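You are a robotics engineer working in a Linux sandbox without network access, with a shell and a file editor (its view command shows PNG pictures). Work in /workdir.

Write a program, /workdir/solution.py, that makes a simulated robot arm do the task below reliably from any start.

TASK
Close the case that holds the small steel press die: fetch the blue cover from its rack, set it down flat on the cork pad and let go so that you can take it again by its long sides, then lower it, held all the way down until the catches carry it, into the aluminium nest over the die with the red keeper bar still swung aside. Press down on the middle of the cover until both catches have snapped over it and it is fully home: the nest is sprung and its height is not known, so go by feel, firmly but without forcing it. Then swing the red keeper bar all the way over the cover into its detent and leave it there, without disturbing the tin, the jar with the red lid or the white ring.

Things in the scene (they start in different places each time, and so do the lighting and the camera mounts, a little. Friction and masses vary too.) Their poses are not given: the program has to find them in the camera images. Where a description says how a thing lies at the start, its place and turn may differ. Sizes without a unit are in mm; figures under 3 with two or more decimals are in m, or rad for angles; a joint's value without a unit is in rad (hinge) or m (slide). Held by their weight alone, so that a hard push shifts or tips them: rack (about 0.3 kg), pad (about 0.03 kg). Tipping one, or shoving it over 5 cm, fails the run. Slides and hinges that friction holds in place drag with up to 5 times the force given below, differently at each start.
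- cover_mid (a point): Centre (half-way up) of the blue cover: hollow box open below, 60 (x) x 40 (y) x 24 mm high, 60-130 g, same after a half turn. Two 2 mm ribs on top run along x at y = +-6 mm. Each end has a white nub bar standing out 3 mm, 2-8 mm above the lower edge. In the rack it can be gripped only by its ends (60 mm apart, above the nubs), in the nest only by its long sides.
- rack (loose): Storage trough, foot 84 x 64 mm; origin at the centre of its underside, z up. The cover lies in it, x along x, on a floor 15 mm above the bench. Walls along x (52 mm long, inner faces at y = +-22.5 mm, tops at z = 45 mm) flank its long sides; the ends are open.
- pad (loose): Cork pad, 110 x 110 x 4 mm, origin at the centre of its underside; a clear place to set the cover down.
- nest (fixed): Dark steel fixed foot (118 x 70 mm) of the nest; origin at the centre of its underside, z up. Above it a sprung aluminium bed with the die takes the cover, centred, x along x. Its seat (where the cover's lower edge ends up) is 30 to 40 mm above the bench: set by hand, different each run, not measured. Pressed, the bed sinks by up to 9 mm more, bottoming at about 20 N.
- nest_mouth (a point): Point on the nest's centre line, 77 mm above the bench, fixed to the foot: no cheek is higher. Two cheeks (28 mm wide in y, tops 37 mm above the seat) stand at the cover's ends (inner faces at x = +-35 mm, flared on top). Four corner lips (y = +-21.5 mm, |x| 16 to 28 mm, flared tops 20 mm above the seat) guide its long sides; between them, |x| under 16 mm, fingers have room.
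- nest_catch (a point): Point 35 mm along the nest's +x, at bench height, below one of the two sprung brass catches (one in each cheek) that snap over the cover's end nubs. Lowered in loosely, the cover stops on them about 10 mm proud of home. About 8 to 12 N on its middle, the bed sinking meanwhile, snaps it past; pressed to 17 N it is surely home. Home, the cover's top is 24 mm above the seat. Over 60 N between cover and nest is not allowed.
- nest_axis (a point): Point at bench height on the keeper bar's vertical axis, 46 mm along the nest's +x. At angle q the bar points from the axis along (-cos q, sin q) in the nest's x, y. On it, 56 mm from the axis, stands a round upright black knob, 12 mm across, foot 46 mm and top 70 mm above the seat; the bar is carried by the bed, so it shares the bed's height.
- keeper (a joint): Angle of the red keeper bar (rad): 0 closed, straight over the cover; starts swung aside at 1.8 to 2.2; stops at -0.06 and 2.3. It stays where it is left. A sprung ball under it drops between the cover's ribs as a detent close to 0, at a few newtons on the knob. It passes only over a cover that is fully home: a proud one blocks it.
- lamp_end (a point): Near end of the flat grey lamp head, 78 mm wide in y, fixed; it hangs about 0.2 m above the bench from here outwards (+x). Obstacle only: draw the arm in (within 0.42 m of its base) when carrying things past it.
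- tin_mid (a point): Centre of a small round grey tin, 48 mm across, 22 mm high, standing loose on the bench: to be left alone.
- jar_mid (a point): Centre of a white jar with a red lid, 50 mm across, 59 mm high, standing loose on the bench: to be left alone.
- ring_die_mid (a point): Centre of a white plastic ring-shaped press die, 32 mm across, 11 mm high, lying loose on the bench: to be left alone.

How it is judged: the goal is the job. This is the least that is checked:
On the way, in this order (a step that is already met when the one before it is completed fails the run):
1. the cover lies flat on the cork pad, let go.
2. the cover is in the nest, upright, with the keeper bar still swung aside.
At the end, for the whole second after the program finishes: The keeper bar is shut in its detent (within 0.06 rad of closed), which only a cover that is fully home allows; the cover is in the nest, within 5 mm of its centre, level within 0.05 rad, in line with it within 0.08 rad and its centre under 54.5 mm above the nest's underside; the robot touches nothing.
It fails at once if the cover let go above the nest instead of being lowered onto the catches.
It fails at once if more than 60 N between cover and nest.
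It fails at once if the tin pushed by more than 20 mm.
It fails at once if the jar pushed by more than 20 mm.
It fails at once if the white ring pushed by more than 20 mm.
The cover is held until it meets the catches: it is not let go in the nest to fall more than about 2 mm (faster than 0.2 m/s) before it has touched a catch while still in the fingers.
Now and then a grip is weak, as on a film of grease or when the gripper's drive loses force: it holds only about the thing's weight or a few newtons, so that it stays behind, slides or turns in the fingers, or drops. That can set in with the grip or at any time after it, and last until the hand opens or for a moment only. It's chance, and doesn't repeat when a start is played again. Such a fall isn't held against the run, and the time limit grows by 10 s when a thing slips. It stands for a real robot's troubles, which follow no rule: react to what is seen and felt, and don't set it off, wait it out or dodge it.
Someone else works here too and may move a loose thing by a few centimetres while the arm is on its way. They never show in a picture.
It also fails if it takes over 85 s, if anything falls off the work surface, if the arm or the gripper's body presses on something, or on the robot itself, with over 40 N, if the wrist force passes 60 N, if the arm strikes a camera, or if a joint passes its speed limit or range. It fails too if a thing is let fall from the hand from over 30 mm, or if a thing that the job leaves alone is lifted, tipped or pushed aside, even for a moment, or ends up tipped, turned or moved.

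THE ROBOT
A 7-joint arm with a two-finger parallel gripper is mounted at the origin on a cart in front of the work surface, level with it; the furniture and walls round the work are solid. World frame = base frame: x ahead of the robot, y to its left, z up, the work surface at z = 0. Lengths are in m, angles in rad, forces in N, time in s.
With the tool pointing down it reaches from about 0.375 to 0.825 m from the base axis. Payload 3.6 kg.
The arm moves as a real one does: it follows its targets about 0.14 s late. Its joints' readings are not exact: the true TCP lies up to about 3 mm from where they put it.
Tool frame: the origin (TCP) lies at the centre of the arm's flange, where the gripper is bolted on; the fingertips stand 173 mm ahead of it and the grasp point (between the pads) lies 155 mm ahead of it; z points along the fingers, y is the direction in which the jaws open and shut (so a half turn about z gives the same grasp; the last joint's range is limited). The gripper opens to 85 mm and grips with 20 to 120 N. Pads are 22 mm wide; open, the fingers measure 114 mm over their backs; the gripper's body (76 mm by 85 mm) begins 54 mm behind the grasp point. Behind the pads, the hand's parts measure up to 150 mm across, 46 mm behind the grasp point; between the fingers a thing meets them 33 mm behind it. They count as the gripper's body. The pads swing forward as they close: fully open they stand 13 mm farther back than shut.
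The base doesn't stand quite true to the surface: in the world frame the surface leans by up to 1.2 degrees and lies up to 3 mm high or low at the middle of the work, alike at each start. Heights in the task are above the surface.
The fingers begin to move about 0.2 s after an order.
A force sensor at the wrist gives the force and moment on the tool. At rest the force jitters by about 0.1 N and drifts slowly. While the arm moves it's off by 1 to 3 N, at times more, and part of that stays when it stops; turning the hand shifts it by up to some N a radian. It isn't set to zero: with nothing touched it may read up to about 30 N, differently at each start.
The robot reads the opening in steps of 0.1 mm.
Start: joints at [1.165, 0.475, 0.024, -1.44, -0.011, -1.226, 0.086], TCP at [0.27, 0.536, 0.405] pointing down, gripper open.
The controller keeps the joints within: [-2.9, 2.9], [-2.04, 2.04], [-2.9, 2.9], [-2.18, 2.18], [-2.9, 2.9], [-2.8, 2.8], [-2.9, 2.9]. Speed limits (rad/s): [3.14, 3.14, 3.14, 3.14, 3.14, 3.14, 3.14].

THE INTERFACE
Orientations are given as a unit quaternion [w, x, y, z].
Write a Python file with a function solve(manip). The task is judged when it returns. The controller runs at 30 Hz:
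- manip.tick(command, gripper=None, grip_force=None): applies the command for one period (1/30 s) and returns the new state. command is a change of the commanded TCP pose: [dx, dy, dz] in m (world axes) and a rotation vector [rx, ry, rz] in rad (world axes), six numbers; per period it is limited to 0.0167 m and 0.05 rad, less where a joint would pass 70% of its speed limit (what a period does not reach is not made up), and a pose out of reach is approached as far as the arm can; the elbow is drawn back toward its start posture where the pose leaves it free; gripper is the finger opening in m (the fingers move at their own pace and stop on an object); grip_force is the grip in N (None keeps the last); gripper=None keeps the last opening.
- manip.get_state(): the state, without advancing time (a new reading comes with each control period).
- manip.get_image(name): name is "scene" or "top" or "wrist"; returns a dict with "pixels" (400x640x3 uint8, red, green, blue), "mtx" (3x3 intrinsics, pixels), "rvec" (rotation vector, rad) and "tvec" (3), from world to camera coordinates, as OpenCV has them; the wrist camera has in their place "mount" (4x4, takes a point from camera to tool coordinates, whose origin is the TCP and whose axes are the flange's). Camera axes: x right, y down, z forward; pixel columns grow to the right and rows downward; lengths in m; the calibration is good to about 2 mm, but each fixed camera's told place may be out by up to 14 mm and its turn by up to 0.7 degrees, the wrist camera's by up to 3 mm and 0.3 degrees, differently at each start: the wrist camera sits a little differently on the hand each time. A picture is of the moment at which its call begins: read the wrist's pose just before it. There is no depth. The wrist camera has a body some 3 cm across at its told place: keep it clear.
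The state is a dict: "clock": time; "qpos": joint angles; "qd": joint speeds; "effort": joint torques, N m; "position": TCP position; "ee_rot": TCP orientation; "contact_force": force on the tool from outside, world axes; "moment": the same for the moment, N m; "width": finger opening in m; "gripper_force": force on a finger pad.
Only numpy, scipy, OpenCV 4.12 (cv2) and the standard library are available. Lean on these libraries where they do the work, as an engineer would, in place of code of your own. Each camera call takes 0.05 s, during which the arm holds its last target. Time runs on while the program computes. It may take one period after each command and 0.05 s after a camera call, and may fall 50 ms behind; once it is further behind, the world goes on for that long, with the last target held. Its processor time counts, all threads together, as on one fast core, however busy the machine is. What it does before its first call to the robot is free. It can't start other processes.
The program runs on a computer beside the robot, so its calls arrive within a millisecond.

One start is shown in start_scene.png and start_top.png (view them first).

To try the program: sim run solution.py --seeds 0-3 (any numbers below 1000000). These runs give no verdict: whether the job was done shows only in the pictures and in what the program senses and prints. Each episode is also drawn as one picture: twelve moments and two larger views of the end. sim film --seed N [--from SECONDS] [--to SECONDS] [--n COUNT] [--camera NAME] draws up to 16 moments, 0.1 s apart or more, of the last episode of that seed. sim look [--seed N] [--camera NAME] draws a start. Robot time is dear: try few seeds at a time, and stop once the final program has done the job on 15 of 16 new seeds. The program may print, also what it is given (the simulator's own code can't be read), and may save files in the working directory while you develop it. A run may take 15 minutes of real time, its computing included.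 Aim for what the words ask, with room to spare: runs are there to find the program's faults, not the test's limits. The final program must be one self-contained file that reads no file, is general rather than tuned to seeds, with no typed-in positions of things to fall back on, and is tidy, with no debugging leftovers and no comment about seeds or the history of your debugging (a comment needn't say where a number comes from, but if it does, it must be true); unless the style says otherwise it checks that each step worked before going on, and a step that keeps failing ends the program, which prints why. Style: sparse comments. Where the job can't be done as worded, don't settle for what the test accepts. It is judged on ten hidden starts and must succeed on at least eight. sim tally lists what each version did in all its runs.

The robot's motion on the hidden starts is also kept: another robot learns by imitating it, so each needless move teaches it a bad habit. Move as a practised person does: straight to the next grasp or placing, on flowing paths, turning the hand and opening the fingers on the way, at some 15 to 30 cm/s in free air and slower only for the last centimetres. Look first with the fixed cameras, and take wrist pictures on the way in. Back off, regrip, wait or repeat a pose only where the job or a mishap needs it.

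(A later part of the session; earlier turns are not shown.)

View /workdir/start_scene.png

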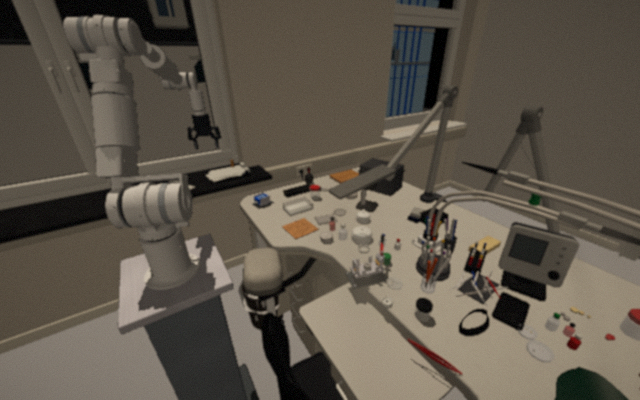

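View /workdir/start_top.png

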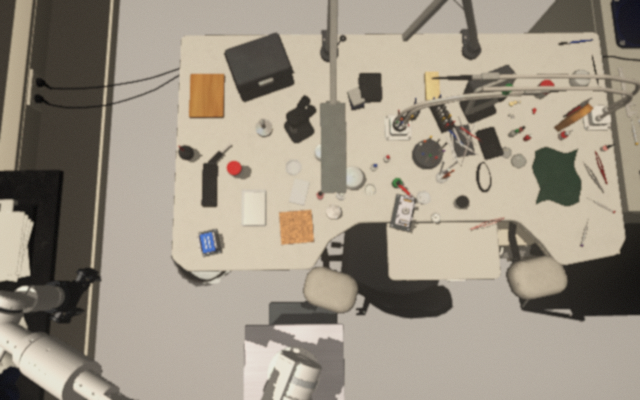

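```bash
cd /workdir && wc -l solution.py && cat -n solution.py | sed -n 1,520p
```

```bash
cd /workdir && cat -n solution.py | sed -n 520,1000p; cat dev/tn.py; ls data | tail -50
```

```text
1067 solution.py
     1	"""Close the die case: cover from rack to pad, regrip, into the nest, press home, shut the keeper.
     2	
     3	All poses are in the bench frame (z = 0 on the surface). A hand pose is (x, y, z, yaw) of the
     4	point where the shut fingertips stand, with the tool pointing down.
     5	"""
     6	from collections import Counter, deque
     7	
     8	import cv2
     9	import numpy as np
    10	from scipy.optimize import least_squares
    11	from scipy.spatial.transform import Rotation
    12	
    13	cv2.setNumThreads(1)
    14	
    15	
    16	def frame(position=(0, 0, 0), rotvec=(0, 0, 0)):
    17	    T = np.eye(4)
    18	    T[:3, :3] = Rotation.from_rotvec(rotvec).as_matrix()
    19	    T[:3, 3] = position
    20	    return T
    21	
    22	
    23	def flat(x, y, z, yaw):
    24	    return frame((x, y, z), (0, 0, yaw))
    25	
    26	
    27	def apply(T, points):
    28	    return np.asarray(points) @ T[:3, :3].T + T[:3, 3]
    29	
    30	
    31	def yaw_of(T):
    32	    return np.arctan2(T[1, 0], T[0, 0])
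    33	
    34	
    35	def tilt_of(T):
    36	    return np.arccos(np.clip(T[2, 2], -1, 1))
    37	
    38	
    39	def nearest(angle, to, period=2 * np.pi):
    40	    return angle + period * np.round((to - angle) / period)
    41	
    42	
    43	def capped(vector, limit):
    44	    return vector * min(1.0, limit / (np.linalg.norm(vector) + 1e-12))
    45	
    46	
    47	def ease(u):
    48	    u = np.clip(u, 0, 1)
    49	    return u * u * (3 - 2 * u)
    50	
    51	
    52	DT = 1 / 30
    53	BENCH = frame((0, 0, 0.0045), (0.0156, 0.0019, 0))  # lean and height of the surface, by touch
    54	FLANGE = frame((0, 0, 0.173), (np.pi, 0, 0))        # the TCP, seen from the hand pose
    55	START_TARGET = frame((0.270, 0.536, 0.405), (0, 0, 1.104)) @ frame(rotvec=(np.pi, 0, 0))
    56	
    57	COVER = np.array([0.030, 0.020, 0.012])  # half sizes
    58	RACK_FLOOR, RACK_TOP, PAD_TOP, PAD_HALF = 0.015, 0.045, 0.004, 0.055
    59	LAMP_HEIGHT, LAMP_HALF = 0.2, 0.039
    60	INNER_REACH, DRAWN_IN = 0.385, 0.41
    61	# The nest's frame lies on its seat.
    62	MEAN_SEAT, PROUD, CHEEK_TOP, KNOB_TOP = 0.035, 0.010, 0.037, 0.070
    63	AXIS_X, KNOB_ARM, CATCH_MID, BAR_MID, CAP_TOP = 0.046, 0.056, 0.009, 0.043, 0.047
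    64	KNOB_RADIUS, KNOB_PLAY, BED_STIFFNESS = 0.006, 0.0012, 2200.0
    65	
    66	SPEED, ACCEL, TURN_RATE = 0.26, 0.8, 1.2
    67	OPEN, GRIP_FORCE, PRESS_FORCE = 0.085, 50.0, 18.5
    68	ENDS, SIDES = 0, 1  # the cover's axis that lies between the jaws
    69	TRIES = 4
    70	
    71	
    72	class Failure(Exception):
    73	    """The job cannot go on."""
    74	
    75	
    76	class Mishap(Exception):
    77	    """A step went wrong and may be tried again."""
    78	
    79	
    80	# ---------------------------------------------------------------- vision
    81	
    82	def blueness(rgb):
    83	    return (rgb[..., 2] - rgb[..., 0]) / (rgb[..., 2] + rgb[..., 0] + 30)
    84	
    85	
    86	def redness(rgb):
    87	    return (rgb[..., 0] - rgb[..., 1]) / (rgb[..., 0] + rgb[..., 1] + 30)
    88	
    89	
    90	def brassiness(rgb):
    91	    return (rgb[..., 1] - rgb[..., 2]) / (rgb[..., 1] + rgb[..., 2] + 30)
    92	
    93	
    94	def darkness(rgb):
    95	    return -np.log(rgb.mean(-1) + 30)
    96	
    97	
    98	class View:
    99	    """A picture and the pose of the camera that took it."""
   100	
   101	    def __init__(self, image, camera, hand=None):
   102	        self.layers = {None: image["pixels"].astype(np.float32)}
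   103	        self.K, self.camera, self.eye, self.hand = image["mtx"], camera, camera[:3, 3], hand
   104	
   105	    def sample(self, points, colour=None):
   106	        q = apply(np.linalg.inv(self.camera), points) @ self.K.T
   107	        uv = (q[..., :2] / np.maximum(q[..., 2:], 1e-3)).astype(np.float32)
   108	        if colour not in self.layers:
   109	            self.layers[colour] = colour(self.layers[None])
   110	        return cv2.remap(self.layers[colour], uv, None, cv2.INTER_LINEAR)
   111	
   112	    def plan(self, centre, half, z, cell):
   113	        return Plan(self, centre, half, z, cell)
   114	
   115	    def edges(self, T, outline, colour, reach, contrast):
   116	        """Find the outline's points where `colour` falls outwards by `contrast` (rises, if negative).
   117	
   118	        Each gives a plane that the point must lie in.
   119	        Rows of the result: point in the model, plane normal, plane offset, metres per pixel.
   120	        """
   121	        points, along, outward, radius = outline[:, :3], outline[:, 3:6], outline[:, 6:9], outline[:, 9]
   122	        at = apply(T, points)
   123	        normal = np.cross(along @ T[:3, :3].T, at - self.eye)
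   124	        side = np.sign(np.sum(normal * (outward @ T[:3, :3].T), axis=1))
   125	        normal *= (side / np.linalg.norm(normal, axis=1))[:, None]
   126	        pixel = (at - self.eye) @ self.camera[:3, 2] / self.K[0, 0]
   127	        steps = np.arange(-reach - 1, reach + 1.01, 0.25)
   128	        offsets = radius[:, None] + pixel[:, None] * steps
   129	        profile = self.sample(at[:, None] + normal[:, None] * offsets[..., None], colour)
   130	        fall = cv2.GaussianBlur(profile[:, :-8] - profile[:, 8:], (5, 1), 1) * np.sign(contrast)
   131	        best = fall.argmax(axis=1)
   132	        found = (fall.max(axis=1) > abs(contrast)) & (best > 0) & (best < fall.shape[1] - 1)
   133	        offset = np.sum(normal * at, axis=1) + pixel * steps[4 + best]
   134	        return np.column_stack([points, normal, offset, pixel])[found]
   135	
   136	
   137	class Plan:
   138	    """A view redrawn from straight above on a level plane; rows run along x, columns along y."""
   139	
   140	    def __init__(self, view, centre, half, z, cell):
   141	        hx, hy = np.broadcast_to(half, 2)
   142	        x, y = np.meshgrid(np.arange(-hx, hx, cell), np.arange(-hy, hy, cell), indexing="ij")
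   143	        self.xy = np.dstack([x + centre[0], y + centre[1]])
   144	        self.rgb = view.sample(np.dstack([self.xy, np.full_like(x, z)]))
   145	        self.cell = cell
   146	
   147	    def contrast(self, values, shape, size, yaw):
   148	        """At each cell, the mean of `values` inside a turned shape less the mean in its border."""
   149	        n = int(size / self.cell)
   150	        x, y = np.mgrid[-n:n + 1, -n:n + 1] * self.cell
   151	        inside, around = shape(x * np.cos(yaw) + y * np.sin(yaw), y * np.cos(yaw) - x * np.sin(yaw))
   152	        border = around & ~inside
   153	        return cv2.filter2D(values, -1, (inside / inside.sum() - border / border.sum()).astype(np.float32))
   154	
   155	    def best(self, score, yaws):
   156	        maps = np.stack([score(yaw) for yaw in yaws])
   157	        k, i, j = np.unravel_index(maps.argmax(), maps.shape)
   158	        return self.xy[i, j], yaws[k], maps[k, i, j]
   159	
   160	    def blobs(self, mask, least, most):
   161	        """Point sets of the mask's patches whose area is in range."""
   162	        count, labels, stats, _ = cv2.connectedComponentsWithStats(mask.astype(np.uint8), connectivity=4)
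   163	        return [self.xy[labels == i] for i in range(1, count)
   164	                if least < stats[i, cv2.CC_STAT_AREA] * self.cell ** 2 < most]
   165	
   166	
   167	def box(x, y, hx, hy):
   168	    return (abs(x) < hx) & (abs(y) < hy)
   169	
   170	
   171	def framed(hx, hy, border):
   172	    return lambda x, y: (box(x, y, hx, hy), box(x, y, hx + border, hy + border))
   173	
   174	
   175	def direction(points):
   176	    vx, vy = cv2.fitLine(points.astype(np.float32), cv2.DIST_L2, 0, 0.01, 0.01)[:2, 0]
   177	    return float(np.arctan2(vy, vx))
   178	
   179	
   180	def line(start, end, outward, count, radius=0.0):
   181	    """Outline rows: point, direction of the edge, outward direction, radius of its rounding."""
   182	    rest = np.r_[np.subtract(end, start), outward, radius]
   183	    return np.hstack([np.linspace(start, end, count), np.tile(rest, (count, 1))])
   184	
   185	
   186	def arc(centre, angles, radius, rounding=0.0):
   187	    out = np.column_stack([np.cos(angles), np.sin(angles), np.zeros(len(angles))])
   188	    return np.column_stack([centre + radius * out, np.cross((0, 0, 1), out), out, np.full(len(out), rounding)])
   189	
   190	
   191	FINGERTIPS = np.vstack([part for s in (-1, 1) for part in (
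   192	    line((0.0092, s * 0.0450, 0.16), (0.0092, s * 0.0485, 0.16), (1, 0, 0), 6),
   193	    line((0.003, s * 0.0431, 0.16), (-0.007, s * 0.0431, 0.16), (0, -s, 0), 8))])
   194	RIBS = np.vstack([part for y in (-0.006, 0.006) for s in (-1, 1) for part in (
   195	    line((-0.017, y, COVER[2]), (0.017, y, COVER[2]), (0, s, 0), 10, 0.002),
   196	    arc((s * 0.018, y, COVER[2]), np.arccos(s) + np.linspace(-0.6, 0.6, 4), 0, 0.002))])
   197	CATCHES = np.vstack([part for s in (-1, 1) for part in (
   198	    line((s * 0.035, -0.008, CATCH_MID), (s * 0.035, 0.008, CATCH_MID), (-s, 0, 0), 8, 0.004),
   199	    *(arc((s * 0.035, y, CATCH_MID), np.arccos(-s) - s * np.sign(y) * np.linspace(0.7, 1.3, 5), 0, 0.004)
   200	      for y in (-0.009, 0.009)))])
   201	PIVOT_CAP = arc((AXIS_X, 0, CAP_TOP), np.radians(np.arange(0, 360, 15)), 0.0043)
   202	SCREW_PLACES, SCREW_TOP = np.array([(1, 1), (1, -1), (-1, 1), (-1, -1)]) * (0.0518, 0.028), 0.009
   203	SCREWS = np.vstack([arc((x, y, SCREW_TOP), np.radians(np.arange(0, 360, 40)), 0.0035) for x, y in SCREW_PLACES])
   204	
   205	
   206	def cover_outline(T, eye):
   207	    """The cover's edges that form its silhouette from `eye`."""
   208	    eye = apply(np.linalg.inv(T), eye)
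   209	    parts = []
   210	    for a, b, c in ((0, 1, 2), (1, 2, 0), (2, 0, 1)):
   211	        for sb, sc in ((1, 1), (1, -1), (-1, 1), (-1, -1)):
   212	            if (sb * eye[b] > COVER[b]) != (sc * eye[c] > COVER[c]):
   213	                out = sb * np.eye(3)[b] + sc * np.eye(3)[c]
   214	                span = 0.85 * COVER * np.eye(3)[a]
   215	                parts.append(line(out * COVER - span, out * COVER + span, out, int(COVER[a] * 400), -0.0004))
   216	    return np.vstack(parts)
   217	
   218	
   219	def misfit(T, edges):
   220	    return (np.sum(apply(T, edges[:, :3]) * edges[:, 3:6], axis=1) - edges[:, 6]) / edges[:, 7]
   221	
   222	
   223	def fit(T, edges, spread):
   224	    """Move T onto the edges; `spread` is how far it may be out along and about its own axes."""
   225	    def residuals(u):
   226	        step = u * spread
   227	        return np.r_[misfit(T @ frame(step[:3], step[3:]), edges), 0.3 * u]
   228	
   229	    step = least_squares(residuals, np.zeros(6), loss="soft_l1", f_scale=0.5, max_nfev=15, ftol=1e-3).x * spread
   230	    return T @ frame(step[:3], step[3:])
   231	
   232	
   233	def track_cover(view, T, spread):
   234	    """The cover's pose, if its edges are found close to T."""
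   235	    for reach in (4, 1.5):
   236	        ribs = view.edges(T, RIBS, blueness, reach, -0.1)
   237	        if len(ribs) < 0.5 * len(RIBS):
   238	            return None
   239	        sides = view.edges(T, cover_outline(T, view.eye), blueness, reach, 0.1)
   240	        T = fit(T, np.vstack([ribs, sides]), spread)
   241	    good = np.sum(abs(misfit(T, ribs)) < 1) > 0.6 * len(RIBS) and np.sum(abs(misfit(T, sides)) < 1) > 15
   242	    return T if good else None
   243	
   244	
   245	def find_cover(view, near, radius, resting=False):
   246	    """The upright cover somewhere round `near`, known by the two ribs in its blue top.
   247	
   248	    A `resting` cover lies level at the height of `near`.
   249	    """
   250	    plan = view.plan(near, radius, near[2] + COVER[2], 0.001)
   251	    blue = cv2.blur(blueness(plan.rgb), (2, 2))
   252	    body = cv2.morphologyEx(blue, cv2.MORPH_CLOSE, cv2.getStructuringElement(cv2.MORPH_ELLIPSE, (9, 9)))
   253	    ribs = [p for p in plan.blobs((body > 0.15) & (blue < 0.55 * body), 60e-6, 400e-6)
   254	            if 0.02 < np.ptp(p, axis=0).max() < 0.06]
   255	    for i, a in enumerate(ribs):
   256	        for b in ribs[:i]:
   257	            gap = np.linalg.norm(a.mean(0) - b.mean(0))
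   258	            if 0.008 < gap < 0.018:
   259	                top = np.r_[(a.mean(0) + b.mean(0)) / 2, near[2] + COVER[2]]
   260	                spread = (0.005, 0.005, 1e-5, 1e-4, 1e-4, 0.1)
   261	                if not resting:
   262	                    top = view.eye + (top - view.eye) * 0.012 / gap  # the ribs' spacing gives the range
   263	                    spread = (0.005, 0.005, 0.005, 0.1, 0.1, 0.1)
   264	                T = flat(*top[:2], top[2] - COVER[2], direction(np.vstack([a - a.mean(0), b - b.mean(0)])))
   265	                if (found := track_cover(view, T, spread)) is not None:
   266	                    return found
   267	    return None
   268	
   269	
   270	def find_pad(view, centre, half):
   271	    """The square of cork; the dark hand and the blue cover may hide much of it."""
   272	    plan = view.plan(centre, half, PAD_TOP, 0.004)
   273	    warm, light = -blueness(plan.rgb), plan.rgb.max(-1)
   274	    covered = cv2.dilate((warm < -0.2).astype(np.uint8), np.ones((5, 5))) > 0
   275	    plain = ~covered & (light > 0.35 * np.percentile(light, 95))
   276	    cork = (warm > 0.2) & (light > 35) & (redness(plan.rgb) < 0.35)
   277	    vote = np.where(cork, 1, np.where(plain, -1, 0)).astype(np.float32)
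   278	    doubt = 0.15 * np.linalg.norm(plan.xy - centre, axis=-1) / np.max(half)
   279	    doubt += 2 * (cv2.blur(cork.astype(np.float32), (27, 27)) < 0.15)
   280	    shape = framed(PAD_HALF, PAD_HALF, 0.015)
   281	    xy, yaw, score = plan.best(lambda a: plan.contrast(vote, shape, 0.1, a) - doubt, np.radians(np.arange(0, 90, 10)))
   282	    return flat(*xy, PAD_TOP, yaw) if score > 0.45 else None
   283	
   284	
   285	def find_nest(view, near):
   286	    """The nest's rough pose: from the pale cap on the bar's pivot, and whichever screws and catches show."""
   287	    plan = view.plan(apply(near, (AXIS_X, 0, 0)), 0.055, near[2, 3] + CAP_TOP, 0.001)
   288	    red = np.clip(redness(plan.rgb), 0, 0.3)
   289	
   290	    def cap_shape(x, y):
   291	        return np.hypot(x, y) < 0.0035, np.hypot(x, y) < 0.006
   292	
   293	    cap, _, score = plan.best(lambda a: -plan.contrast(red, cap_shape, 0.007, a), [0.0])
   294	    if score < 0.06:
   295	        return None
   296	    seat, yaw = (grid.reshape(-1, 1) for grid in np.meshgrid(MEAN_SEAT + np.linspace(-0.006, 0.006, 7),
   297	                                                             yaw_of(near) + np.linspace(-0.36, 0.36, 37)))
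   298	    axis = view.eye[:2] + (cap - view.eye[:2]) * (seat + CAP_TOP - view.eye[2]) / (near[2, 3] + CAP_TOP - view.eye[2])
   299	
   300	    def look(points, z, colour):
   301	        """The colour at points of the nest's plan (complex numbers), for every guess."""
   302	        at = axis @ [[1], [1j]] + (points.ravel() - AXIS_X) * np.exp(1j * yaw)
   303	        return view.sample(np.dstack([at.real, at.imag, z + 0 * at.real]), colour).reshape(-1, *points.shape)
   304	
   305	    heads, ring = (SCREW_PLACES @ [1, 1j])[:, None], np.exp(2j * np.pi * np.arange(8) / 8)
   306	    screws = (np.sort(look(heads + 0.005 * ring, SCREW_TOP, darkness))[..., :3].mean(-1)
   307	              - look(heads + 0.002 * ring, SCREW_TOP, darkness).mean(-1))
   308	    bars = np.array([[-0.033], [0.033]]) + 1j * np.linspace(-0.012, 0.012, 9)
   309	    catches = (look(bars, seat + CATCH_MID, brassiness).mean(-1)
   310	               - np.maximum(look(bars * 0.75, seat + CATCH_MID, brassiness).mean(-1), 0))
   311	    score = np.tanh(np.maximum(np.hstack([screws / 0.5, catches / 0.2]), 0)).sum(1)
   312	    k = score.argmax()
   313	    return flat(*axis[k], seat[k, 0], yaw[k, 0]) @ flat(-AXIS_X, 0, 0, 0) if score[k] > 1.1 else None
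   314	
   315	
   316	def nest_edges(view, T, reach):
   317	    screws = view.edges(flat(*T[:2, 3], 0, yaw_of(T)), SCREWS, darkness, reach, -0.25)
   318	    screws[:, 6] -= screws[:, 2] * screws[:, 5]  # they are in the foot, so say nothing of the seat's height
   319	    screws[:, 5] = 0
   320	    return np.vstack([view.edges(T, CATCHES, brassiness, reach, 0.07),
   321	                      view.edges(T, PIVOT_CAP, redness, reach, -0.1), screws])
   322	
   323	
   324	def keeper_angle(view, nest):
   325	    axis = apply(nest, (AXIS_X, 0, BAR_MID))
   326	    plan = view.plan(axis, 0.05, axis[2], 0.0005)
   327	    arm = plan.xy - axis[:2]
   328	    radius = np.linalg.norm(arm, axis=-1)
   329	    red = cv2.blur(redness(plan.rgb), (3, 3))
   330	    bars = plan.blobs((red > max(0.15, red.max() / 2)) & (radius > 0.009) & (radius < 0.044), 200e-6, 600e-6)
   331	    if not bars:
   332	        return None
   333	    bar = min(bars, key=lambda p: np.linalg.norm(p - axis[:2], axis=1).min())
   334	    heading = nearest(direction(bar), np.arctan2(*(bar.mean(0) - axis[:2])[::-1]), np.pi)
   335	    return nearest(np.pi + yaw_of(nest) - heading, 1.0)
   336	
   337	
   338	WORK_AREA = (0.55, 0.0), (0.27, 0.57)  # centre and half sizes of the bench within reach
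   339	
   340	
   341	def spot_cover(top):
   342	    plan = top.plan(*WORK_AREA, RACK_FLOOR + 2 * COVER[2], 0.004)
   343	    blue, shape = blueness(plan.rgb), framed(*COVER[:2], 0.012)
   344	    xy, yaw, score = plan.best(lambda a: plan.contrast(blue, shape, 0.055, a), np.radians(np.arange(0, 180, 12)))
   345	    return flat(*xy, RACK_FLOOR + COVER[2], yaw) if score > 0.12 else None
   346	
   347	
   348	def spot_nest(top):
   349	    """A bright bed in a thin dark rim, with the thin red bar swung aside from one end."""
   350	    foot, bar = (top.plan(*WORK_AREA, z, 0.004) for z in (0.015, MEAN_SEAT + BAR_MID))
   351	    thin = cv2.getStructuringElement(cv2.MORPH_ELLIPSE, (7, 7))
   352	    rim = np.minimum(cv2.morphologyEx(darkness(foot.rgb), cv2.MORPH_TOPHAT, thin), 0.5)
   353	    red = cv2.morphologyEx(np.maximum(redness(bar.rgb), 0), cv2.MORPH_TOPHAT, thin)
   354	
   355	    def rim_shape(x, y):
   356	        return box(x, y, 0.059, 0.035) & ~box(x, y, 0.047, 0.023), box(x, y, 0.075, 0.051)
   357	
   358	    def bar_shape(x, y):
   359	        x, c, s = x - AXIS_X, -np.cos(2.0), np.sin(2.0)
   360	        return framed(0.02, 0.01, 0.014)(x * c + y * s - 0.027, y * c - x * s)
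   361	
   362	    rims = {k: np.maximum(foot.contrast(rim, rim_shape, 0.09, np.radians(k)), 0) for k in range(0, 180, 12)}
   363	    xy, yaw, score = foot.best(lambda k: rims[k % 180] * bar.contrast(red, bar_shape, 0.11, np.radians(k)),
   364	                               range(-180, 180, 12))
   365	    return flat(*xy, MEAN_SEAT, np.radians(yaw)) if score > 0.005 else None
   366	
   367	
   368	def spot_lamp(top):
   369	    """The near end of a long strip that is plain inside and edged on three sides."""
   370	    plan = top.plan((0.6, 0), (0.3, 0.5), LAMP_HEIGHT, 0.004)
   371	    edge = np.minimum(cv2.morphologyEx(darkness(plan.rgb), cv2.MORPH_GRADIENT, np.ones((3, 3))), 0.25)
   372	
   373	    def shape(x, y):
   374	        strip = box(x - 0.088, y, 0.092, LAMP_HALF + 0.003)
   375	        return strip & ~box(x - 0.1, y, 0.097, LAMP_HALF - 0.004), strip
   376	
   377	    xy, _, score = plan.best(lambda a: plan.contrast(edge, shape, 0.19, a), [0.0])
   378	    return xy if score > 0.08 else None
   379	
   380	
   381	def camera_shift(image):
   382	    """How far the wrist camera sits from its told place, from where it sees the open fingertips."""
   383	    view, T = View(image, image["mount"]), np.eye(4)
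   384	    for reach in (10, 3):
   385	        edges = view.edges(T, FINGERTIPS, darkness, reach, 0.2)
   386	        if len(edges) < len(FINGERTIPS) / 2:
   387	            return np.zeros(3)
   388	        T = fit(T, edges, (0.003, 0.003, 0.003, 1e-6, 1e-6, 1e-6))
   389	    return -T[:3, 3]
   390	
   391	
   392	# ---------------------------------------------------------------- motion
   393	
   394	def tip_setback(opening):
   395	    """How far the fingertips stand behind their shut place."""
   396	    return 0.0569 - np.sqrt(0.05715 ** 2 - (opening / 2 - 0.0049) ** 2)
   397	
   398	
   399	def resample(at, along, rows):
   400	    return np.stack([np.interp(at, along, column) for column in rows.T], axis=-1)
   401	
   402	
   403	def rounded(corners, cuts):
   404	    """Evenly spaced points along a polyline; each corner is cut from so far before to so far after it."""
   405	    points = [corners[0]]
   406	    u = np.linspace(0, 1, 40)[:, None]
   407	    for i, (before, after) in enumerate(cuts, 1):
   408	        corner, onward = corners[i], corners[i + 1] - corners[i]
   409	        enter = corner + capped(points[-1] - corner, before)
   410	        leave = corner + capped(onward if i == len(cuts) else onward / 2, after)
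   411	        points.extend((1 - u) ** 2 * enter + 2 * u * (1 - u) * corner + u ** 2 * leave)
   412	    points = np.array([*points, corners[-1]])
   413	    length = np.r_[0, np.cumsum(np.linalg.norm(np.diff(points, axis=0), axis=1))]
   414	    return resample(np.linspace(0, length[-1], 120), length, points)
   415	
   416	
   417	def schedule(path, end_speed):
   418	    """Times for the path's poses, within the limits on speed, acceleration and turning."""
   419	    steps = np.diff(path, axis=0)
   420	    ds = np.linalg.norm(steps * (1, 1, 1, 0.1), axis=1) + 1e-9
   421	    bend = np.linalg.norm(np.gradient(steps[:, :3] / ds[:, None], axis=0), axis=1) / ds
   422	    limit = np.minimum(TURN_RATE * ds / (abs(steps[:, 3]) + 1e-9), np.sqrt(1.3 * ACCEL / (bend + 1e-9)))
   423	    twist = np.diff(path[:, 3] - np.arctan2(path[:, 1], path[:, 0]))
   424	    limit = np.min([limit, TURN_RATE * ds / (abs(twist) + 1e-9), 0.13 + 0.8 * np.cumsum(ds[::-1])[::-1]], axis=0)
   425	    speed = np.r_[0, np.minimum(limit[1:], SPEED), end_speed]
   426	    for i in range(len(ds)):
   427	        speed[i + 1] = min(speed[i + 1], np.sqrt(speed[i] ** 2 + 2 * ACCEL * ds[i]))
   428	    for i in reversed(range(len(ds))):
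   429	        speed[i] = min(speed[i], np.sqrt(speed[i + 1] ** 2 + 2 * ACCEL * ds[i]))
   430	    return np.r_[0, np.cumsum(2 * ds / (speed[1:] + speed[:-1]))]
   431	
   432	
   433	class Arm:
   434	    """The robot, commanded by hand poses in the bench frame."""
   435	
   436	    def __init__(self, manip):
   437	        self.manip = manip
   438	        self.sent = START_TARGET
   439	        self.goal = self.pose_of(np.linalg.inv(BENCH) @ self.sent, 0.0)
   440	        self.velocity, self.trim, self.recent = np.zeros(4), np.zeros(4), deque(maxlen=14)
   441	        self.opening, self.grip_force = OPEN, GRIP_FORCE
   442	        self.camera_shift = camera_shift(manip.get_image("wrist"))
   443	        self.read(manip.get_state())
   444	        self.zero, self.looked = self.raw_force, self.clock
   445	
   446	    @staticmethod
   447	    def pose_of(flange, yaw):
   448	        hand = flange @ np.linalg.inv(FLANGE)
   449	        return np.r_[hand[:3, 3], nearest(yaw_of(hand), yaw)]
   450	
   451	    def read(self, state):
   452	        turn = Rotation.from_quat(state["ee_rot"], scalar_first=True).as_rotvec()
   453	        self.flange = np.linalg.inv(BENCH) @ frame(state["position"], turn)
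   454	        self.hand = self.flange @ np.linalg.inv(FLANGE)
   455	        self.pose = self.pose_of(self.flange, self.goal[3])
   456	        self.raw_force = BENCH[:3, :3].T @ state["contact_force"]
   457	        self.clock, self.width, self.squeeze = state["clock"], state["width"], state["gripper_force"]
   458	
   459	    @property
   460	    def force(self):
   461	        return self.raw_force - self.zero
   462	
   463	    def rezero(self):
   464	        """Follow the force sensor's drift, but hardly a real contact."""
   465	        self.zero = self.zero + 0.2 * np.clip(self.force, -1.5, 1.5)
   466	
   467	    def step(self, goal=None):
   468	        if goal is not None:
   469	            self.goal = np.array(goal, float)
   470	        target = BENCH @ flat(*(self.goal + self.trim)) @ FLANGE
   471	        sent, (x, y, _) = Rotation.from_matrix(self.sent[:3, :3]), self.sent[:3, 3]
   472	        move = capped(target[:3, 3] - self.sent[:3, 3], 0.012)
   473	        turn = capped((Rotation.from_matrix(target[:3, :3]) * sent.inv()).as_rotvec(), 0.049)
   474	        # The controller drops what would overspeed a joint; the last joint is the first to get there.
   475	        twist = abs(turn[2] - (x * move[1] - y * move[0]) / (x * x + y * y))
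   476	        move, turn = (part * min(1.0, 0.056 / (twist + 1e-9)) for part in (move, turn))
   477	        self.sent = frame(self.sent[:3, 3] + move, (Rotation.from_rotvec(turn) * sent).as_rotvec())
   478	        self.read(self.manip.tick(np.r_[move, turn], self.opening, self.grip_force))
   479	        self.recent.append(self.goal)
   480	        self.take_up_offset()
   481	
   482	    def take_up_offset(self):
   483	        """While the hand is free and keeps its place in plan, trim away any lasting error in that place."""
   484	        level = (1, 1, 0, 1)
   485	        moved = np.ptp(self.recent, axis=0) * level
   486	        if len(self.recent) == self.recent.maxlen and moved.max() < 0.002 and np.linalg.norm(self.force) < 1.5:
   487	            error = (self.pose - self.recent[-4]) * level
   488	            self.trim = self.trim - 0.08 * (error - np.clip(error, -0.0003, 0.0003))
   489	
   490	    def glide(self, velocity):
   491	        """One period at a velocity, reached within the acceleration limit."""
   492	        change = velocity - self.velocity
   493	        self.velocity = self.velocity + np.r_[capped(change[:3], 1.5 * ACCEL * DT), capped(change[3:], 8 * DT)]
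   494	        self.step(self.goal + self.velocity * DT)
   495	
   496	    def pull(self, goal):
   497	        """The level velocity that brings the hand over a goal."""
   498	        error = goal - self.goal
   499	        return np.r_[capped(6 * error[:2], 0.15), 0, capped(6 * error[3:], TURN_RATE)]
   500	
   501	    def halt(self):
   502	        """Give up the part of the command that the arm has not yet followed."""
   503	        self.velocity = np.zeros(4)
   504	        self.step(self.pose)
   505	
   506	    def stop_at(self, z):
   507	        self.velocity = np.zeros(4)
   508	        self.step(np.r_[self.goal[:2], z, self.goal[3]])
   509	
   510	    def brake(self):
   511	        while np.linalg.norm(self.velocity) > 1e-6:
   512	            self.glide(np.zeros(4))
   513	
   514	    def wait(self, limit, done=lambda: False):
   515	        self.velocity = np.zeros(4)
   516	        end = self.clock + limit
   517	        while not done() and self.clock < end:
   518	            self.step()
   519	        return done()
   520
```

```text
   520	
   521	    def follow(self, path, end_speed=0.0, goal=None, watch=None):
   522	        """Run along a path whose end is drawn along with `goal()`.
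   523	
   524	        `watch()` runs each period and returns true to have the arm ease off.
   525	        """
   526	        times = schedule(path, end_speed)
   527	        shift, rate, pace, easy = np.zeros(4), np.zeros(4), 1.0, False
   528	        t, last = 0.0, self.clock - DT
   529	        while t < times[-1]:
   530	            dt, last = min(self.clock - last, 0.1), self.clock
   531	            if goal:
   532	                owed = goal() - path[-1] - shift
   533	                rate += (64 * owed - 16 * rate) * DT
   534	                shift += rate * DT
   535	                left = np.linalg.norm(resample(t, times, path)[:3] - path[-1, :3])
   536	                wanted = (0.15 * left + 0.003) / (np.linalg.norm(owed[:2]) + 1e-6)
   537	                pace += 0.3 * (np.clip(wanted, 0.2, 0.35 if easy else 1) - pace)
   538	            t += pace * dt
   539	            before = self.goal
   540	            self.step(resample(t, times, path) + shift)
   541	            self.velocity = (self.goal - before) / dt
   542	            self.rezero()
   543	            if self.force @ self.velocity[:3] < -15 * np.linalg.norm(self.velocity[:3]) - 0.05:
   544	                self.halt()
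   545	                raise Mishap("the hand met something on its way")
   546	            easy = watch and watch()
   547	
   548	    def descend(self, goal, speed, slack, watch=None, onward=False):
   549	        """Down to `goal()`, holding back while the hand is more than `slack` off to the side."""
   550	        end = self.clock + 5
   551	        while (drop := self.goal[2] - goal()[2]) > 0.0003:
   552	            error = goal() - self.goal
   553	            off = np.linalg.norm(error[:2]) + 0.03 * abs(error[3])
   554	            down = speed if onward else min(speed, np.sqrt(ACCEL * drop), drop / DT)
   555	            self.glide(self.pull(goal()) - (0, 0, down * np.clip(2 - off / slack, 0, 1), 0))
   556	            self.rezero()
   557	            if self.force[2] > 5 or self.clock > end:
   558	                self.halt()
   559	                raise Mishap("the hand could not get down")
   560	            if watch:
   561	                watch()
   562	
   563	    def rise(self, z, watch=None):
   564	        if z > self.goal[2]:
   565	            self.follow(np.linspace(self.goal, np.r_[self.goal[:2], z, self.goal[3]], 40), watch=watch)
   566	
   567	    def wrist_view(self):
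   568	        self.read(self.manip.get_state())
   569	        image = self.manip.get_image("wrist")
   570	        view = View(image, self.flange @ frame(self.camera_shift) @ image["mount"], self.hand)
   571	        self.read(self.manip.get_state())
   572	        self.looked = self.clock
   573	        return view
   574	
   575	    def top_view(self):
   576	        image = self.manip.get_image("top")
   577	        return View(image, np.linalg.inv(frame(image["tvec"], image["rvec"]) @ BENCH))
   578	
   579	
   580	# ---------------------------------------------------------------- the job
   581	
   582	def need(value, why):
   583	    if value is None:
   584	        raise Failure(why)
   585	    return value
   586	
   587	
   588	class Job:
   589	    def __init__(self, manip):
   590	        self.arm = Arm(manip)
   591	        top = self.arm.top_view()
   592	        self.cover = need(spot_cover(top), "the cover is not in sight")
   593	        self.pad = need(find_pad(top, *WORK_AREA), "the pad is not in sight")
   594	        self.nest = need(spot_nest(top), "the nest is not in sight")
   595	        self.lamp = need(spot_lamp(top), "the lamp is not in sight")
   596	        self.arm.read(manip.get_state())
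   597	        self.rack = self.cover      # where the cover's centre lies when it is in the rack
   598	        self.resting = True         # the cover's height and level are known from what it lies on
   599	        self.cover_seen = -np.inf
   600	        self.grip, self.blocked = ENDS, []
   601	        self.held = None            # the cover's pose in the hand
   602	        self.nest_sights = []
   603	        self.keeper = None
   604	        self.press_force = PRESS_FORCE
   605	        self.staged = self.nested = self.home = self.shut = self.upset = False
   606	
   607	    def run(self):
   608	        mishaps = Counter()
   609	        while not self.shut:
   610	            step = self.next_step()
   611	            try:
   612	                step()
   613	            except Mishap as why:
   614	                print(f"{step.__name__}: {why}")
   615	                self.upset = True
   616	                mishaps[step.__name__] += 1
   617	                if mishaps[step.__name__] == TRIES:
   618	                    self.arm.brake()
   619	                    raise Failure(f"{step.__name__} went wrong {TRIES} times") from why
   620	
   621	    def next_step(self):
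   622	        if self.upset:
   623	            return self.recover
   624	        if self.nested:
   625	            return self.swing_keeper if self.home else self.press
   626	        if self.held is None:
   627	            return self.pick
   628	        return self.insert if self.staged and self.grip == SIDES and self.sits_well() else self.set_on_pad
   629	
   630	    # ---- where things are
   631	
   632	    def offset_from(self, T):
   633	        return apply(np.linalg.inv(T), self.cover[:3, 3])
   634	
   635	    def in_rack(self):
   636	        x, y, z = abs(self.offset_from(self.rack))
   637	        return x < 0.04 and y < 0.012 and z < 0.008
   638	
   639	    def on_pad(self):
   640	        x, y, z = self.offset_from(self.pad)
   641	        return max(abs(x), abs(y)) < PAD_HALF - 0.025 and abs(z - COVER[2]) < 0.005 and tilt_of(self.cover) < 0.08
   642	
   643	    def in_nest(self):
   644	        x, y, z = self.offset_from(self.nest)
   645	        return bool(self.nest_sights) and np.hypot(x, y) < 0.005 and z < COVER[2] + PROUD + 0.0035
   646	
   647	    def sits_well(self):
   648	        return tilt_of(self.held) < 0.1 and abs(self.held[0, 3]) < 0.005
   649	
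   650	    def hang(self):
   651	        """How far the held cover reaches below the hand."""
   652	        return abs(self.held[2, :3]) @ COVER - self.held[2, 3]
   653	
   654	    def holding(self, centre, yaw):
   655	        """The pose in which the hand, turned to `yaw`, holds the cover's centre at a point."""
   656	        return np.r_[centre - apply(flat(0, 0, 0, yaw), self.held[:3, 3]), yaw]
   657	
   658	    def distance(self, T):
   659	        return np.linalg.norm(self.arm.pose[:2] - T[:2, 3])
   660	
   661	    def has_room(self, grip):
   662	        """Whether the hand, taking the cover this way where it lies, clears the rack and the nest."""
   663	        edge = np.array([(x, y, 1) for x in (-1, 0, 1) for y in (-1, 0, 1)])
   664	        bar = np.linspace(0, KNOB_ARM, 4)[:, None] * (-np.cos(self.keeper or 2.0), np.sin(self.keeper or 2.0), 0)
   665	        tops = np.vstack([apply(flat(*self.rack[:2, 3], 0, yaw_of(self.rack)), edge * (0.035, 0.028, RACK_TOP)),
   666	                          apply(self.nest, edge * (0.05, 0.028, 0.02)), apply(self.nest, edge * (0.04, 0.014, CHEEK_TOP)),
   667	                          apply(self.nest, bar + (AXIS_X, 0, CAP_TOP)), apply(self.nest, bar[-1] + (AXIS_X, 0, KNOB_TOP))])
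   668	        x, y, z = apply(np.linalg.inv(flat(*self.cover[:3, 3], yaw_of(self.cover) + np.pi / 2 * (grip == ENDS))), tops).T
   669	        thick, wide = np.interp(z, (0.03, 0.07), (0.016, 0.044)), np.interp(z, (0, 0.06), (COVER[grip] + 0.026, 0.08))
   670	        return not np.any((z > -0.006) & box(x, y, thick, wide))
   671	
   672	    def choose_grip(self):
   673	        if self.in_rack():
   674	            return ENDS
   675	        if np.linalg.norm(self.offset_from(self.nest)[:2]) < 0.012:
   676	            return SIDES
   677	        grips = [grip for grip in (SIDES, ENDS) if self.blocked.count(grip) < 2 and self.has_room(grip)]
   678	        return need(min(grips, key=self.blocked.count, default=None), "no room to take the cover where it lies")
   679	
   680	    # ---- routes
   681	
   682	    def awkwardness(self, poses):
   683	        """What speaks against these poses (the lamp, the last joint's range), in radians of turning."""
   684	        yaw = poses[:, 3]
   685	        camera = poses[:, :2] + 0.075 * np.column_stack([np.cos(yaw + 0.28), np.sin(yaw + 0.28)])
   686	        beside = np.maximum([self.lamp[0] - camera[:, 0], abs(camera[:, 1] - self.lamp[1]) - LAMP_HALF], 0)
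   687	        twist = abs(yaw - np.arctan2(poses[:, 1], poses[:, 0])).max()
   688	        return 150 * max(0.06 - np.hypot(*beside).min(), 0) + 100 * max(twist - 2.6, 0)
   689	
   690	    def route(self, end, leave, enter, hang=0.0):
   691	        """Straight up to the height `leave`, across and round the lamp, straight down from `enter` to `end`."""
   692	        start = self.arm.goal
   693	        track = [start[:2], end[:2]]
   694	        if (start[1] - self.lamp[1]) * (end[1] - self.lamp[1]) < 0:
   695	            across = self.lamp[1] + np.sign(end[1] - start[1]) * np.array([-1, 1]) * (LAMP_HALF + 0.01)
   696	            track[1:1] = [(np.sqrt(DRAWN_IN ** 2 - y ** 2), y) for y in across
   697	                          if min(start[1], end[1]) + 0.03 < y < max(start[1], end[1]) - 0.03]
   698	        chord = np.linspace(track[0], track[1], 9)[1:-1]
   699	        inmost = chord[np.linalg.norm(chord, axis=1).argmin()]
   700	        if np.linalg.norm(inmost) < INNER_REACH and np.linalg.norm(track[1] - track[0]) > 0.3:
   701	            track.insert(1, inmost * DRAWN_IN / np.linalg.norm(inmost))
   702	        track = np.array(track)
   703	        along = np.r_[0, np.cumsum(np.linalg.norm(np.diff(track, axis=0), axis=1))]
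   704	        fine = np.linspace(0, along[-1], 60)
   705	        by_nest = fine[np.linalg.norm(resample(fine, along, track) - apply(self.nest, (0.02, 0.02, 0))[:2], axis=1) < 0.14]
   706	        stops, heights = along, np.full(len(along), RACK_TOP + 0.015 + hang if along[-1] > 0.04 else 0.0)
   707	        if by_nest.size and along[-1] > 0.04:  # high only there: a cover that drops from low down stays upright
   708	            stops = np.sort([*along, *(s for s in by_nest[[0, -1]] if abs(along - s).min() > 0.05)])
   709	            high = (stops > by_nest[0] - 0.051) & (stops < by_nest[-1] + 0.051)
   710	            heights = np.where(high, self.nest[2, 3] + KNOB_TOP + 0.016 + hang, heights[0])
   711	        heights[0], heights[-1] = max(heights[0], leave + 0.012), max(heights[-1], enter + 0.012)
   712	        if start[2] >= heights[0]:
   713	            heights = np.maximum(heights, np.interp(stops, stops[[0, -1]], (start[2], heights[-1])))
   714	        corners = list(np.column_stack([resample(stops, along, track), heights]))
   715	        cuts = [(heights[0] - leave, 0.07), *[(0.08, 0.08)] * (len(stops) - 2), (0.09, heights[-1] - enter)]
   716	        if start[2] >= heights[0]:
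   717	            corners, cuts = corners[1:], cuts[1:]
   718	        points = rounded(np.array([start[:3], *corners, end[:3]]), cuts)
   719	        free = np.flatnonzero(points[:, 2] >= min(leave, enter) - 1e-6)
   720	        turned = ease((np.arange(len(points)) - free[0]) / max(0.9 * (free[-1] - free[0]), 1))
   721	        return np.column_stack([points, start[3] + (end[3] - start[3]) * turned])
   722	
   723	    def hop(self, end):
   724	        """A turn on the spot, the fingertips rising clear as it begins."""
   725	        u = np.linspace(0, 1, 80)[:, None]
   726	        return self.arm.goal + (end - self.arm.goal) * np.hstack([u, u, 1 - np.maximum(1 - 3 * u, 0) ** 3, ease(u)])
   727	
   728	    def handier(self, yaw, route_for, then=None):
   729	        """Of the hand's turns that give the same grasp, the one best reached from here."""
   730	        now = self.arm.goal[3]
   731	        options = nearest(yaw, now, np.pi) + np.pi * np.array([-1, 0, 1])
   732	        return min(options, key=lambda a: abs(a - now) + self.awkwardness(route_for(a))
   733	                   + (0 if then is None else abs(a - then)))
   734	
   735	    def nest_yaw(self):
   736	        return nearest(yaw_of(self.nest), np.arctan2(self.nest[1, 3], self.nest[0, 3]), np.pi)
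   737	
   738	    def pad_yaw(self, route_for):
   739	        """The hand's turn for setting down, with the regrip and the way to the nest in mind."""
   740	        now, last = self.arm.goal[3], self.nest_yaw()
   741	        regrip = np.pi / 2 * (self.grip == ENDS)
   742	
   743	        def cost(yaw):
   744	            turns = [np.linspace(np.r_[self.pad[:3, 3], yaw], np.r_[self.pad[:3, 3], yaw + a], 7)
   745	                     for a in (-regrip, regrip)]
   746	            onward = min(abs(turn[-1, 3] - last) + self.awkwardness(turn) for turn in turns)
   747	            return 0.8 * abs(yaw - now) + self.awkwardness(route_for(yaw)) + onward
   748	
   749	        return min(last + np.outer((-1, 1), (regrip, regrip + 0.6)).ravel(), key=cost)
   750	
   751	    # ---- looking
   752	
   753	    def due(self, period):
   754	        return self.arm.clock - self.arm.looked > period
   755	
   756	    def look_at_cover(self, view, radius=0.12):
   757	        found = find_cover(view, self.cover[:3, 3], radius, self.resting)
   758	        if found is not None:
   759	            self.cover, self.cover_seen = found, self.arm.clock
   760	        return found is not None
   761	
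   762	    def look_at_load(self, view):
   763	        """Update the cover's place in the hand."""
   764	        expected = view.hand @ self.held
   765	        found = track_cover(view, expected, (0.003, 0.003, 0.003, 0.05, 0.05, 0.02))
   766	        if found is None:
   767	            found = find_cover(view, expected[:3, 3], 0.06)
   768	        if found is not None:
   769	            found = found @ flat(0, 0, 0, np.pi * (found[:3, 0] @ expected[:3, 0] < 0))
   770	            self.cover, self.held = found, np.linalg.inv(view.hand) @ found
   771	            if self.held[2, 3] < -COVER[2] - 0.002:
   772	                self.held = None
   773	                raise Mishap("the cover has left the fingers")
   774	
   775	    def look_at_pad(self, view):
   776	        found = find_pad(view, self.pad[:2, 3], 0.14)
   777	        if found is None or np.linalg.norm(found[:2, 3] - self.pad[:2, 3]) > 0.08:
   778	            return False
   779	        self.pad = found
   780	        return True
   781	
   782	    def look_at_nest(self, view):
   783	        nest = self.nest if self.nest_sights else find_nest(view, self.nest)
   784	        if nest is None:
   785	            return
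   786	        for reach in (3.5, 2):
   787	            edges = nest_edges(view, nest, reach)
   788	            if len(edges) < 20:
   789	                return
   790	            nest = fit(nest, np.vstack(self.nest_sights[-4:] + [edges]), (0.003, 0.003, 0.003, 1e-6, 1e-6, 0.05))
   791	        good = abs(misfit(nest, edges)) < 1
   792	        if good.sum() < (20 if self.nest_sights else 44):
   793	            return
   794	        edges[:, 7] *= 1 + (self.distance(nest) / 0.12) ** 2  # slanting views count for less later on
   795	        self.nest_sights.append(edges[good])
   796	        self.nest = nest
   797	        self.keeper = keeper_angle(view, nest) or self.keeper
   798	
   799	    def feel_grip(self):
   800	        arm = self.arm
   801	        if arm.width < 2 * COVER[self.grip] - 0.006:
   802	            self.held = None
   803	            raise Mishap("the cover slipped out of the fingers")
   804	        if arm.squeeze < 0.3 * GRIP_FORCE:
   805	            arm.grip_force = 2 * GRIP_FORCE
   806	        self.cover = arm.hand @ self.held
   807	
   808	    # ---- steps
   809	
   810	    def pick(self):
   811	        arm = self.arm
   812	        self.grip = self.choose_grip()
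   813	        size, racked = 2 * COVER[self.grip], self.in_rack()
   814	        offset = np.pi / 2 * (self.grip == ENDS)
   815	        low = (-0.0005 if self.grip == ENDS else -0.003) - tip_setback(size)  # by the ends, above the nubs
   816	        gate = 0.018 if racked else 0.012 if self.resting else 0.035
   817	        far = self.distance(self.cover) > 0.04
   818	
   819	        def above(yaw, rise):
   820	            return np.r_[self.cover[:3, 3] + (0, 0, rise), nearest(yaw_of(self.cover) + offset, yaw, np.pi)]
   821	
   822	        def route_for(yaw):
   823	            end = above(yaw, gate)
   824	            if not far and arm.goal[2] < end[2] + 0.012:
   825	                return self.hop(end)
   826	            return self.route(end, min(arm.goal[2], end[2]), end[2] + 0.04 * far)
   827	
   828	        def watch():
   829	            if self.distance(self.cover) < 0.13 and self.due(0.18 if far else 0.55):
   830	                self.look_at_cover(arm.wrist_view())
   831	
   832	        arm.opening, arm.grip_force = OPEN, GRIP_FORCE
   833	        yaw = self.handier(yaw_of(self.cover) + offset, route_for, self.nest_yaw() if self.grip == SIDES else None)
   834	        arm.follow(route_for(yaw), 0.06 * far, lambda: above(yaw, gate), watch)
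   835	        if arm.clock - self.cover_seen > 0.3 and not self.look_at_cover(arm.wrist_view()):
   836	            raise Mishap("the cover is not where it was")
   837	        if racked:
   838	            self.rack = self.cover
   839	        arm.opening = size + 0.018
   840	        try:
   841	            arm.descend(lambda: above(yaw, low), 0.06 if self.resting else 0.018, 0.003)
   842	        except Mishap:
   843	            self.blocked.append(self.grip)
   844	            raise
   845	        arm.opening, end = size - 0.015, arm.clock + 1.0
   846	        while arm.width > size:
   847	            if arm.clock > end:
   848	                raise Mishap("the fingers did not shut on the cover")
   849	            arm.glide(arm.pull(above(yaw, low)))
   850	        self.held, self.blocked = flat(0, 0, self.cover[2, 3] - arm.pose[2], -offset), []
   851	
   852	    def lift_height(self):
   853	        """How high the hand must rise before the cover may move sideways."""
   854	        top = 0.0
   855	        if self.distance(self.rack) < 0.08:
   856	            top = RACK_TOP
   857	        if self.distance(self.nest) < 0.11:
   858	            top = self.nest[2, 3] + CHEEK_TOP + 0.01
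   859	        return max(self.arm.goal[2] + 0.012, top + 0.006 + self.hang())
   860	
   861	    def lower(self, expected, speed, force, lowest):
   862	        """Down until the cover is carried: it pushes back, or is pushed up in a weak grip."""
   863	        arm, nudge, level = self.arm, np.zeros(4), self.held[2, 3]
   864	        while arm.force[2] < force and self.held[2, 3] < level + 0.0025:
   865	            if arm.pose[2] - self.hang() < lowest:
   866	                raise Mishap("nothing was felt under the cover")
   867	            nudge[:2] += 0.0004 * DT * (arm.force[:2] - capped(arm.force[:2], 2.0))
   868	            arm.glide(arm.pull(expected() + nudge) - (0, 0, speed, 0))
   869	            self.feel_grip()
   870	            if arm.pose[2] < expected()[2] - 0.003 and self.due(0.2):
   871	                self.look_at_load(arm.wrist_view())
   872	        arm.stop_at(arm.pose[2] + 0.0005)
   873	
   874	    def set_on_pad(self):
   875	        arm = self.arm
   876	
   877	        def above(yaw, rise):
   878	            return np.r_[self.holding(self.pad[:3, 3], yaw)[:2], PAD_TOP + self.hang() + rise, yaw]
   879	
   880	        def route_for(yaw):
   881	            return self.route(above(yaw, 0.02), self.lift_height(), above(yaw, 0.03)[2], self.hang())
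   882	
   883	        def watch():
   884	            self.feel_grip()
   885	            near = self.distance(self.pad) < 0.12
   886	            if self.due(0.25 if near else 1.2):
   887	                view = arm.wrist_view()
   888	                self.look_at_load(view)
   889	                if near:
   890	                    self.look_at_pad(view)
   891	
   892	        yaw = self.pad_yaw(route_for)
   893	        arm.looked = arm.clock - 0.85
   894	        arm.follow(route_for(yaw), 0.07, lambda: above(yaw, 0.02), watch)
   895	        arm.descend(lambda: above(yaw, 0.008), 0.07, 0.012, watch, onward=True)
   896	        arm.descend(lambda: above(yaw, 0.002), 0.07, 0.012, self.feel_grip)
   897	        self.lower(lambda: above(yaw, 0), 0.007, 1.8, -0.002)
   898	        arm.opening, self.held = OPEN, None
   899	        self.cover, self.resting = flat(*self.cover[:2, 3], PAD_TOP + COVER[2], yaw_of(self.cover)), True
   900	        arm.wait(1.0, lambda: arm.width > 2 * COVER[self.grip] + 0.002)
   901	        view = arm.wrist_view()
   902	        if not (self.look_at_cover(view) and self.look_at_pad(view) and self.on_pad()):
   903	            raise Mishap("the cover does not lie flat on the pad")
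   904	        self.staged = True
   905	
   906	    def insert(self):
   907	        arm = self.arm
   908	        gate = CAP_TOP + 0.007
   909	
   910	        def above(yaw, rise):
   911	            yaw = nearest(yaw_of(self.nest) - yaw_of(self.held), yaw, np.pi)
   912	            return self.holding(apply(self.nest, (0, 0, COVER[2] + rise)), yaw)
   913	
   914	        def route_for(yaw):
   915	            end = above(yaw, gate)
   916	            return self.route(end, self.lift_height(), end[2], self.hang())
   917	
   918	        def watch():
   919	            self.feel_grip()
   920	            near = self.distance(self.nest) < 0.17
   921	            if self.due((0.25 if self.nest_sights else 0.15) if near else 1.2):
   922	                view = arm.wrist_view()
   923	                self.look_at_load(view)
   924	                if near:
   925	                    self.look_at_nest(view)
   926	                if not self.sits_well():
   927	                    raise Mishap("the cover has moved in the fingers")
   928	                if not self.nest_sights and self.distance(self.nest) < 0.025:
   929	                    raise Mishap("the nest was not recognised")
   930	            return not self.nest_sights and self.distance(self.nest) < 0.09  # for sharper pictures
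   931	
   932	        yaw = self.handier(yaw_of(self.nest), route_for)
   933	        arm.looked = arm.clock - 0.85
   934	        arm.follow(route_for(yaw), 0.06, lambda: above(yaw, gate), watch)
   935	        if not self.nest_sights:
   936	            raise Mishap("the nest was not recognised")
   937	        arm.descend(lambda: above(yaw, 0.04), 0.06, 0.002, watch, onward=True)
   938	        arm.descend(lambda: above(yaw, 0.025), 0.05, 0.0015, self.feel_grip)
   939	        self.lower(lambda: above(yaw, PROUD), 0.018, 3.0, MEAN_SEAT)
   940	        self.look_at_load(arm.wrist_view())
   941	        if not self.in_nest():
   942	            raise Mishap("the cover stuck above the catches")
   943	        seat = self.cover[2, 3] - COVER[2] - PROUD + arm.force[2] / BED_STIFFNESS
   944	        self.nest = flat(*self.nest[:2, 3], seat, yaw_of(self.nest))
   945	        arm.opening, self.held, self.nested = 0.052, None, True
   946	        arm.wait(1.0, lambda: arm.width > 2 * COVER[SIDES] + 0.001)
   947	
   948	    def press(self):
   949	        arm = self.arm
   950	        ribs = self.nest[2, 3] + PROUD + 2 * COVER[2] + 0.002
   951	        over = np.r_[self.nest[:2, 3], ribs + 0.007, nearest(yaw_of(self.nest), arm.goal[3], np.pi)]
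   952	
   953	        def watch():
   954	            if arm.goal[2] > ribs:
   955	                arm.opening = 0.004  # a fingertip on each rib
   956	
   957	        arm.follow(np.linspace(arm.goal, over, 40), watch=watch)
   958	        end = arm.clock + 1.0
   959	        while arm.width > 0.03 and arm.clock < end:
   960	            arm.step()
   961	            arm.rezero()
   962	        end = arm.clock + 4.0
   963	        while arm.force[2] < self.press_force and arm.pose[2] > ribs - 0.028 and arm.clock < end:
   964	            speed = np.clip(0.003 * (self.press_force - arm.force[2]), 0.005, 0.03)
   965	            arm.glide(arm.pull(over) - (0, 0, speed, 0))
   966	        arm.velocity = np.zeros(4)
   967	        # Unsnapped, only the bed's 9 mm would have given.
   968	        if arm.force[2] < self.press_force or arm.pose[2] > ribs - PROUD - 0.005:
   969	            self.press_force += 3
   970	            raise Mishap("the cover did not snap home")
   971	        self.home = True
   972	
   973	    def swing_keeper(self):
   974	        arm = self.arm
   975	        if self.keeper is None:
   976	            raise Mishap("the keeper bar was not seen")
   977	        start, shut_yaw = self.keeper, self.nest_yaw()
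   978	
   979	        def knob(q, rise=0.0):
   980	            """The knob between the fingertips; the hand turns most of the way with the bar."""
   981	            at = apply(self.nest, (AXIS_X - KNOB_ARM * np.cos(q), KNOB_ARM * np.sin(q), KNOB_TOP - 0.013 + rise))
   982	            return np.r_[at, shut_yaw - 0.72 * q]
   983	
   984	        def hand_angle():
   985	            x, y, _ = apply(np.linalg.inv(self.nest), arm.pose[:3])
   986	            return np.arctan2(y, AXIS_X - x)
   987	
   988	        def watch():
   989	            if arm.pose[2] > self.nest[2, 3] + CHEEK_TOP:
   990	                arm.opening = 0.032
   991	
   992	        gate = knob(start, 0.018)
   993	        arm.follow(self.route(gate, self.nest[2, 3] + 0.05, gate[2]), 0.06, watch=watch)
   994	        arm.opening = 2 * (KNOB_RADIUS + KNOB_PLAY)
   995	        arm.descend(lambda: knob(start), 0.07, 0.003)
   996	        q, rate, sense, self.keeper = start, 0.0, np.sign(start), None
   997	        while (left := sense * hand_angle() + KNOB_PLAY / KNOB_ARM) > 0.01:
   998	            rate = min(rate + 4 * DT, 1.5, 0.12 + 2.4 * left)
   999	            q -= sense * rate * DT
  1000	            arm.step(knob(q))
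import sys;sys.path.insert(0,'.');sys.path.insert(0,'dev')
from show import *
import t1b,re
for tag in sys.argv[1:]:
    D=load(tag); N0=D['ev'][0][5]['nest']; N=D['ev'][-1][5]['nest']; print(tag,d(N0),d(N))
    T=[e[2] for e in D['ev'] if e[0]=='look_at_nest']
    for k,(n,s,im) in enumerate(D['ims']):
        if any(0<t-s['clock']<.1 for t in T):
            v=view(D,k); F=find_nest(v,N0); e=[]; G=F
            if F is not None:
                for reach in (3.5,2):
                    e=nest_edges(v,G,reach); G=fit(G,e,(0.003, 0.003, 0.003, 1e-6, 1e-6, 0.05))
            Ni=np.linalg.inv(N)
            print('%.2f'%s['clock'],'eye',apply(Ni,v.eye)*1e3,None if F is None else (d(Ni@F),d(Ni@G),(abs(misfit(G,e))<1).sum(),len(e),keeper_angle(v,G)))
r19181960.pkl
r19234257.pkl
r19447353.pkl
r19447484.pkl
r19447528.pkl
r19447845.pkl
r19618360.pkl
r19618564.pkl
r19618662.pkl
r19618810.pkl
r19662720.pkl
r19666028.pkl
r19838892.pkl
r19839199.pkl
r19839444.pkl
r19839637.pkl
r19903241.pkl
r19910025.pkl
r19916302.pkl
r19945954.pkl
r20087998.pkl
r20088495.pkl
r20088522.pkl
r20088636.pkl
r20314357.pkl
r20314586.pkl
r20314841.pkl
r20314863.pkl
r20440725.pkl
r20441054.pkl
r20603007.pkl
r20674073.pkl
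start_1799218164157.pkl
start_1799218164248.pkl
start_1799218166807.pkl
start_1799218166974.pkl
start_1799218175877.pkl
start_1799218176142.pkl
survey.pkl
x.npy
```

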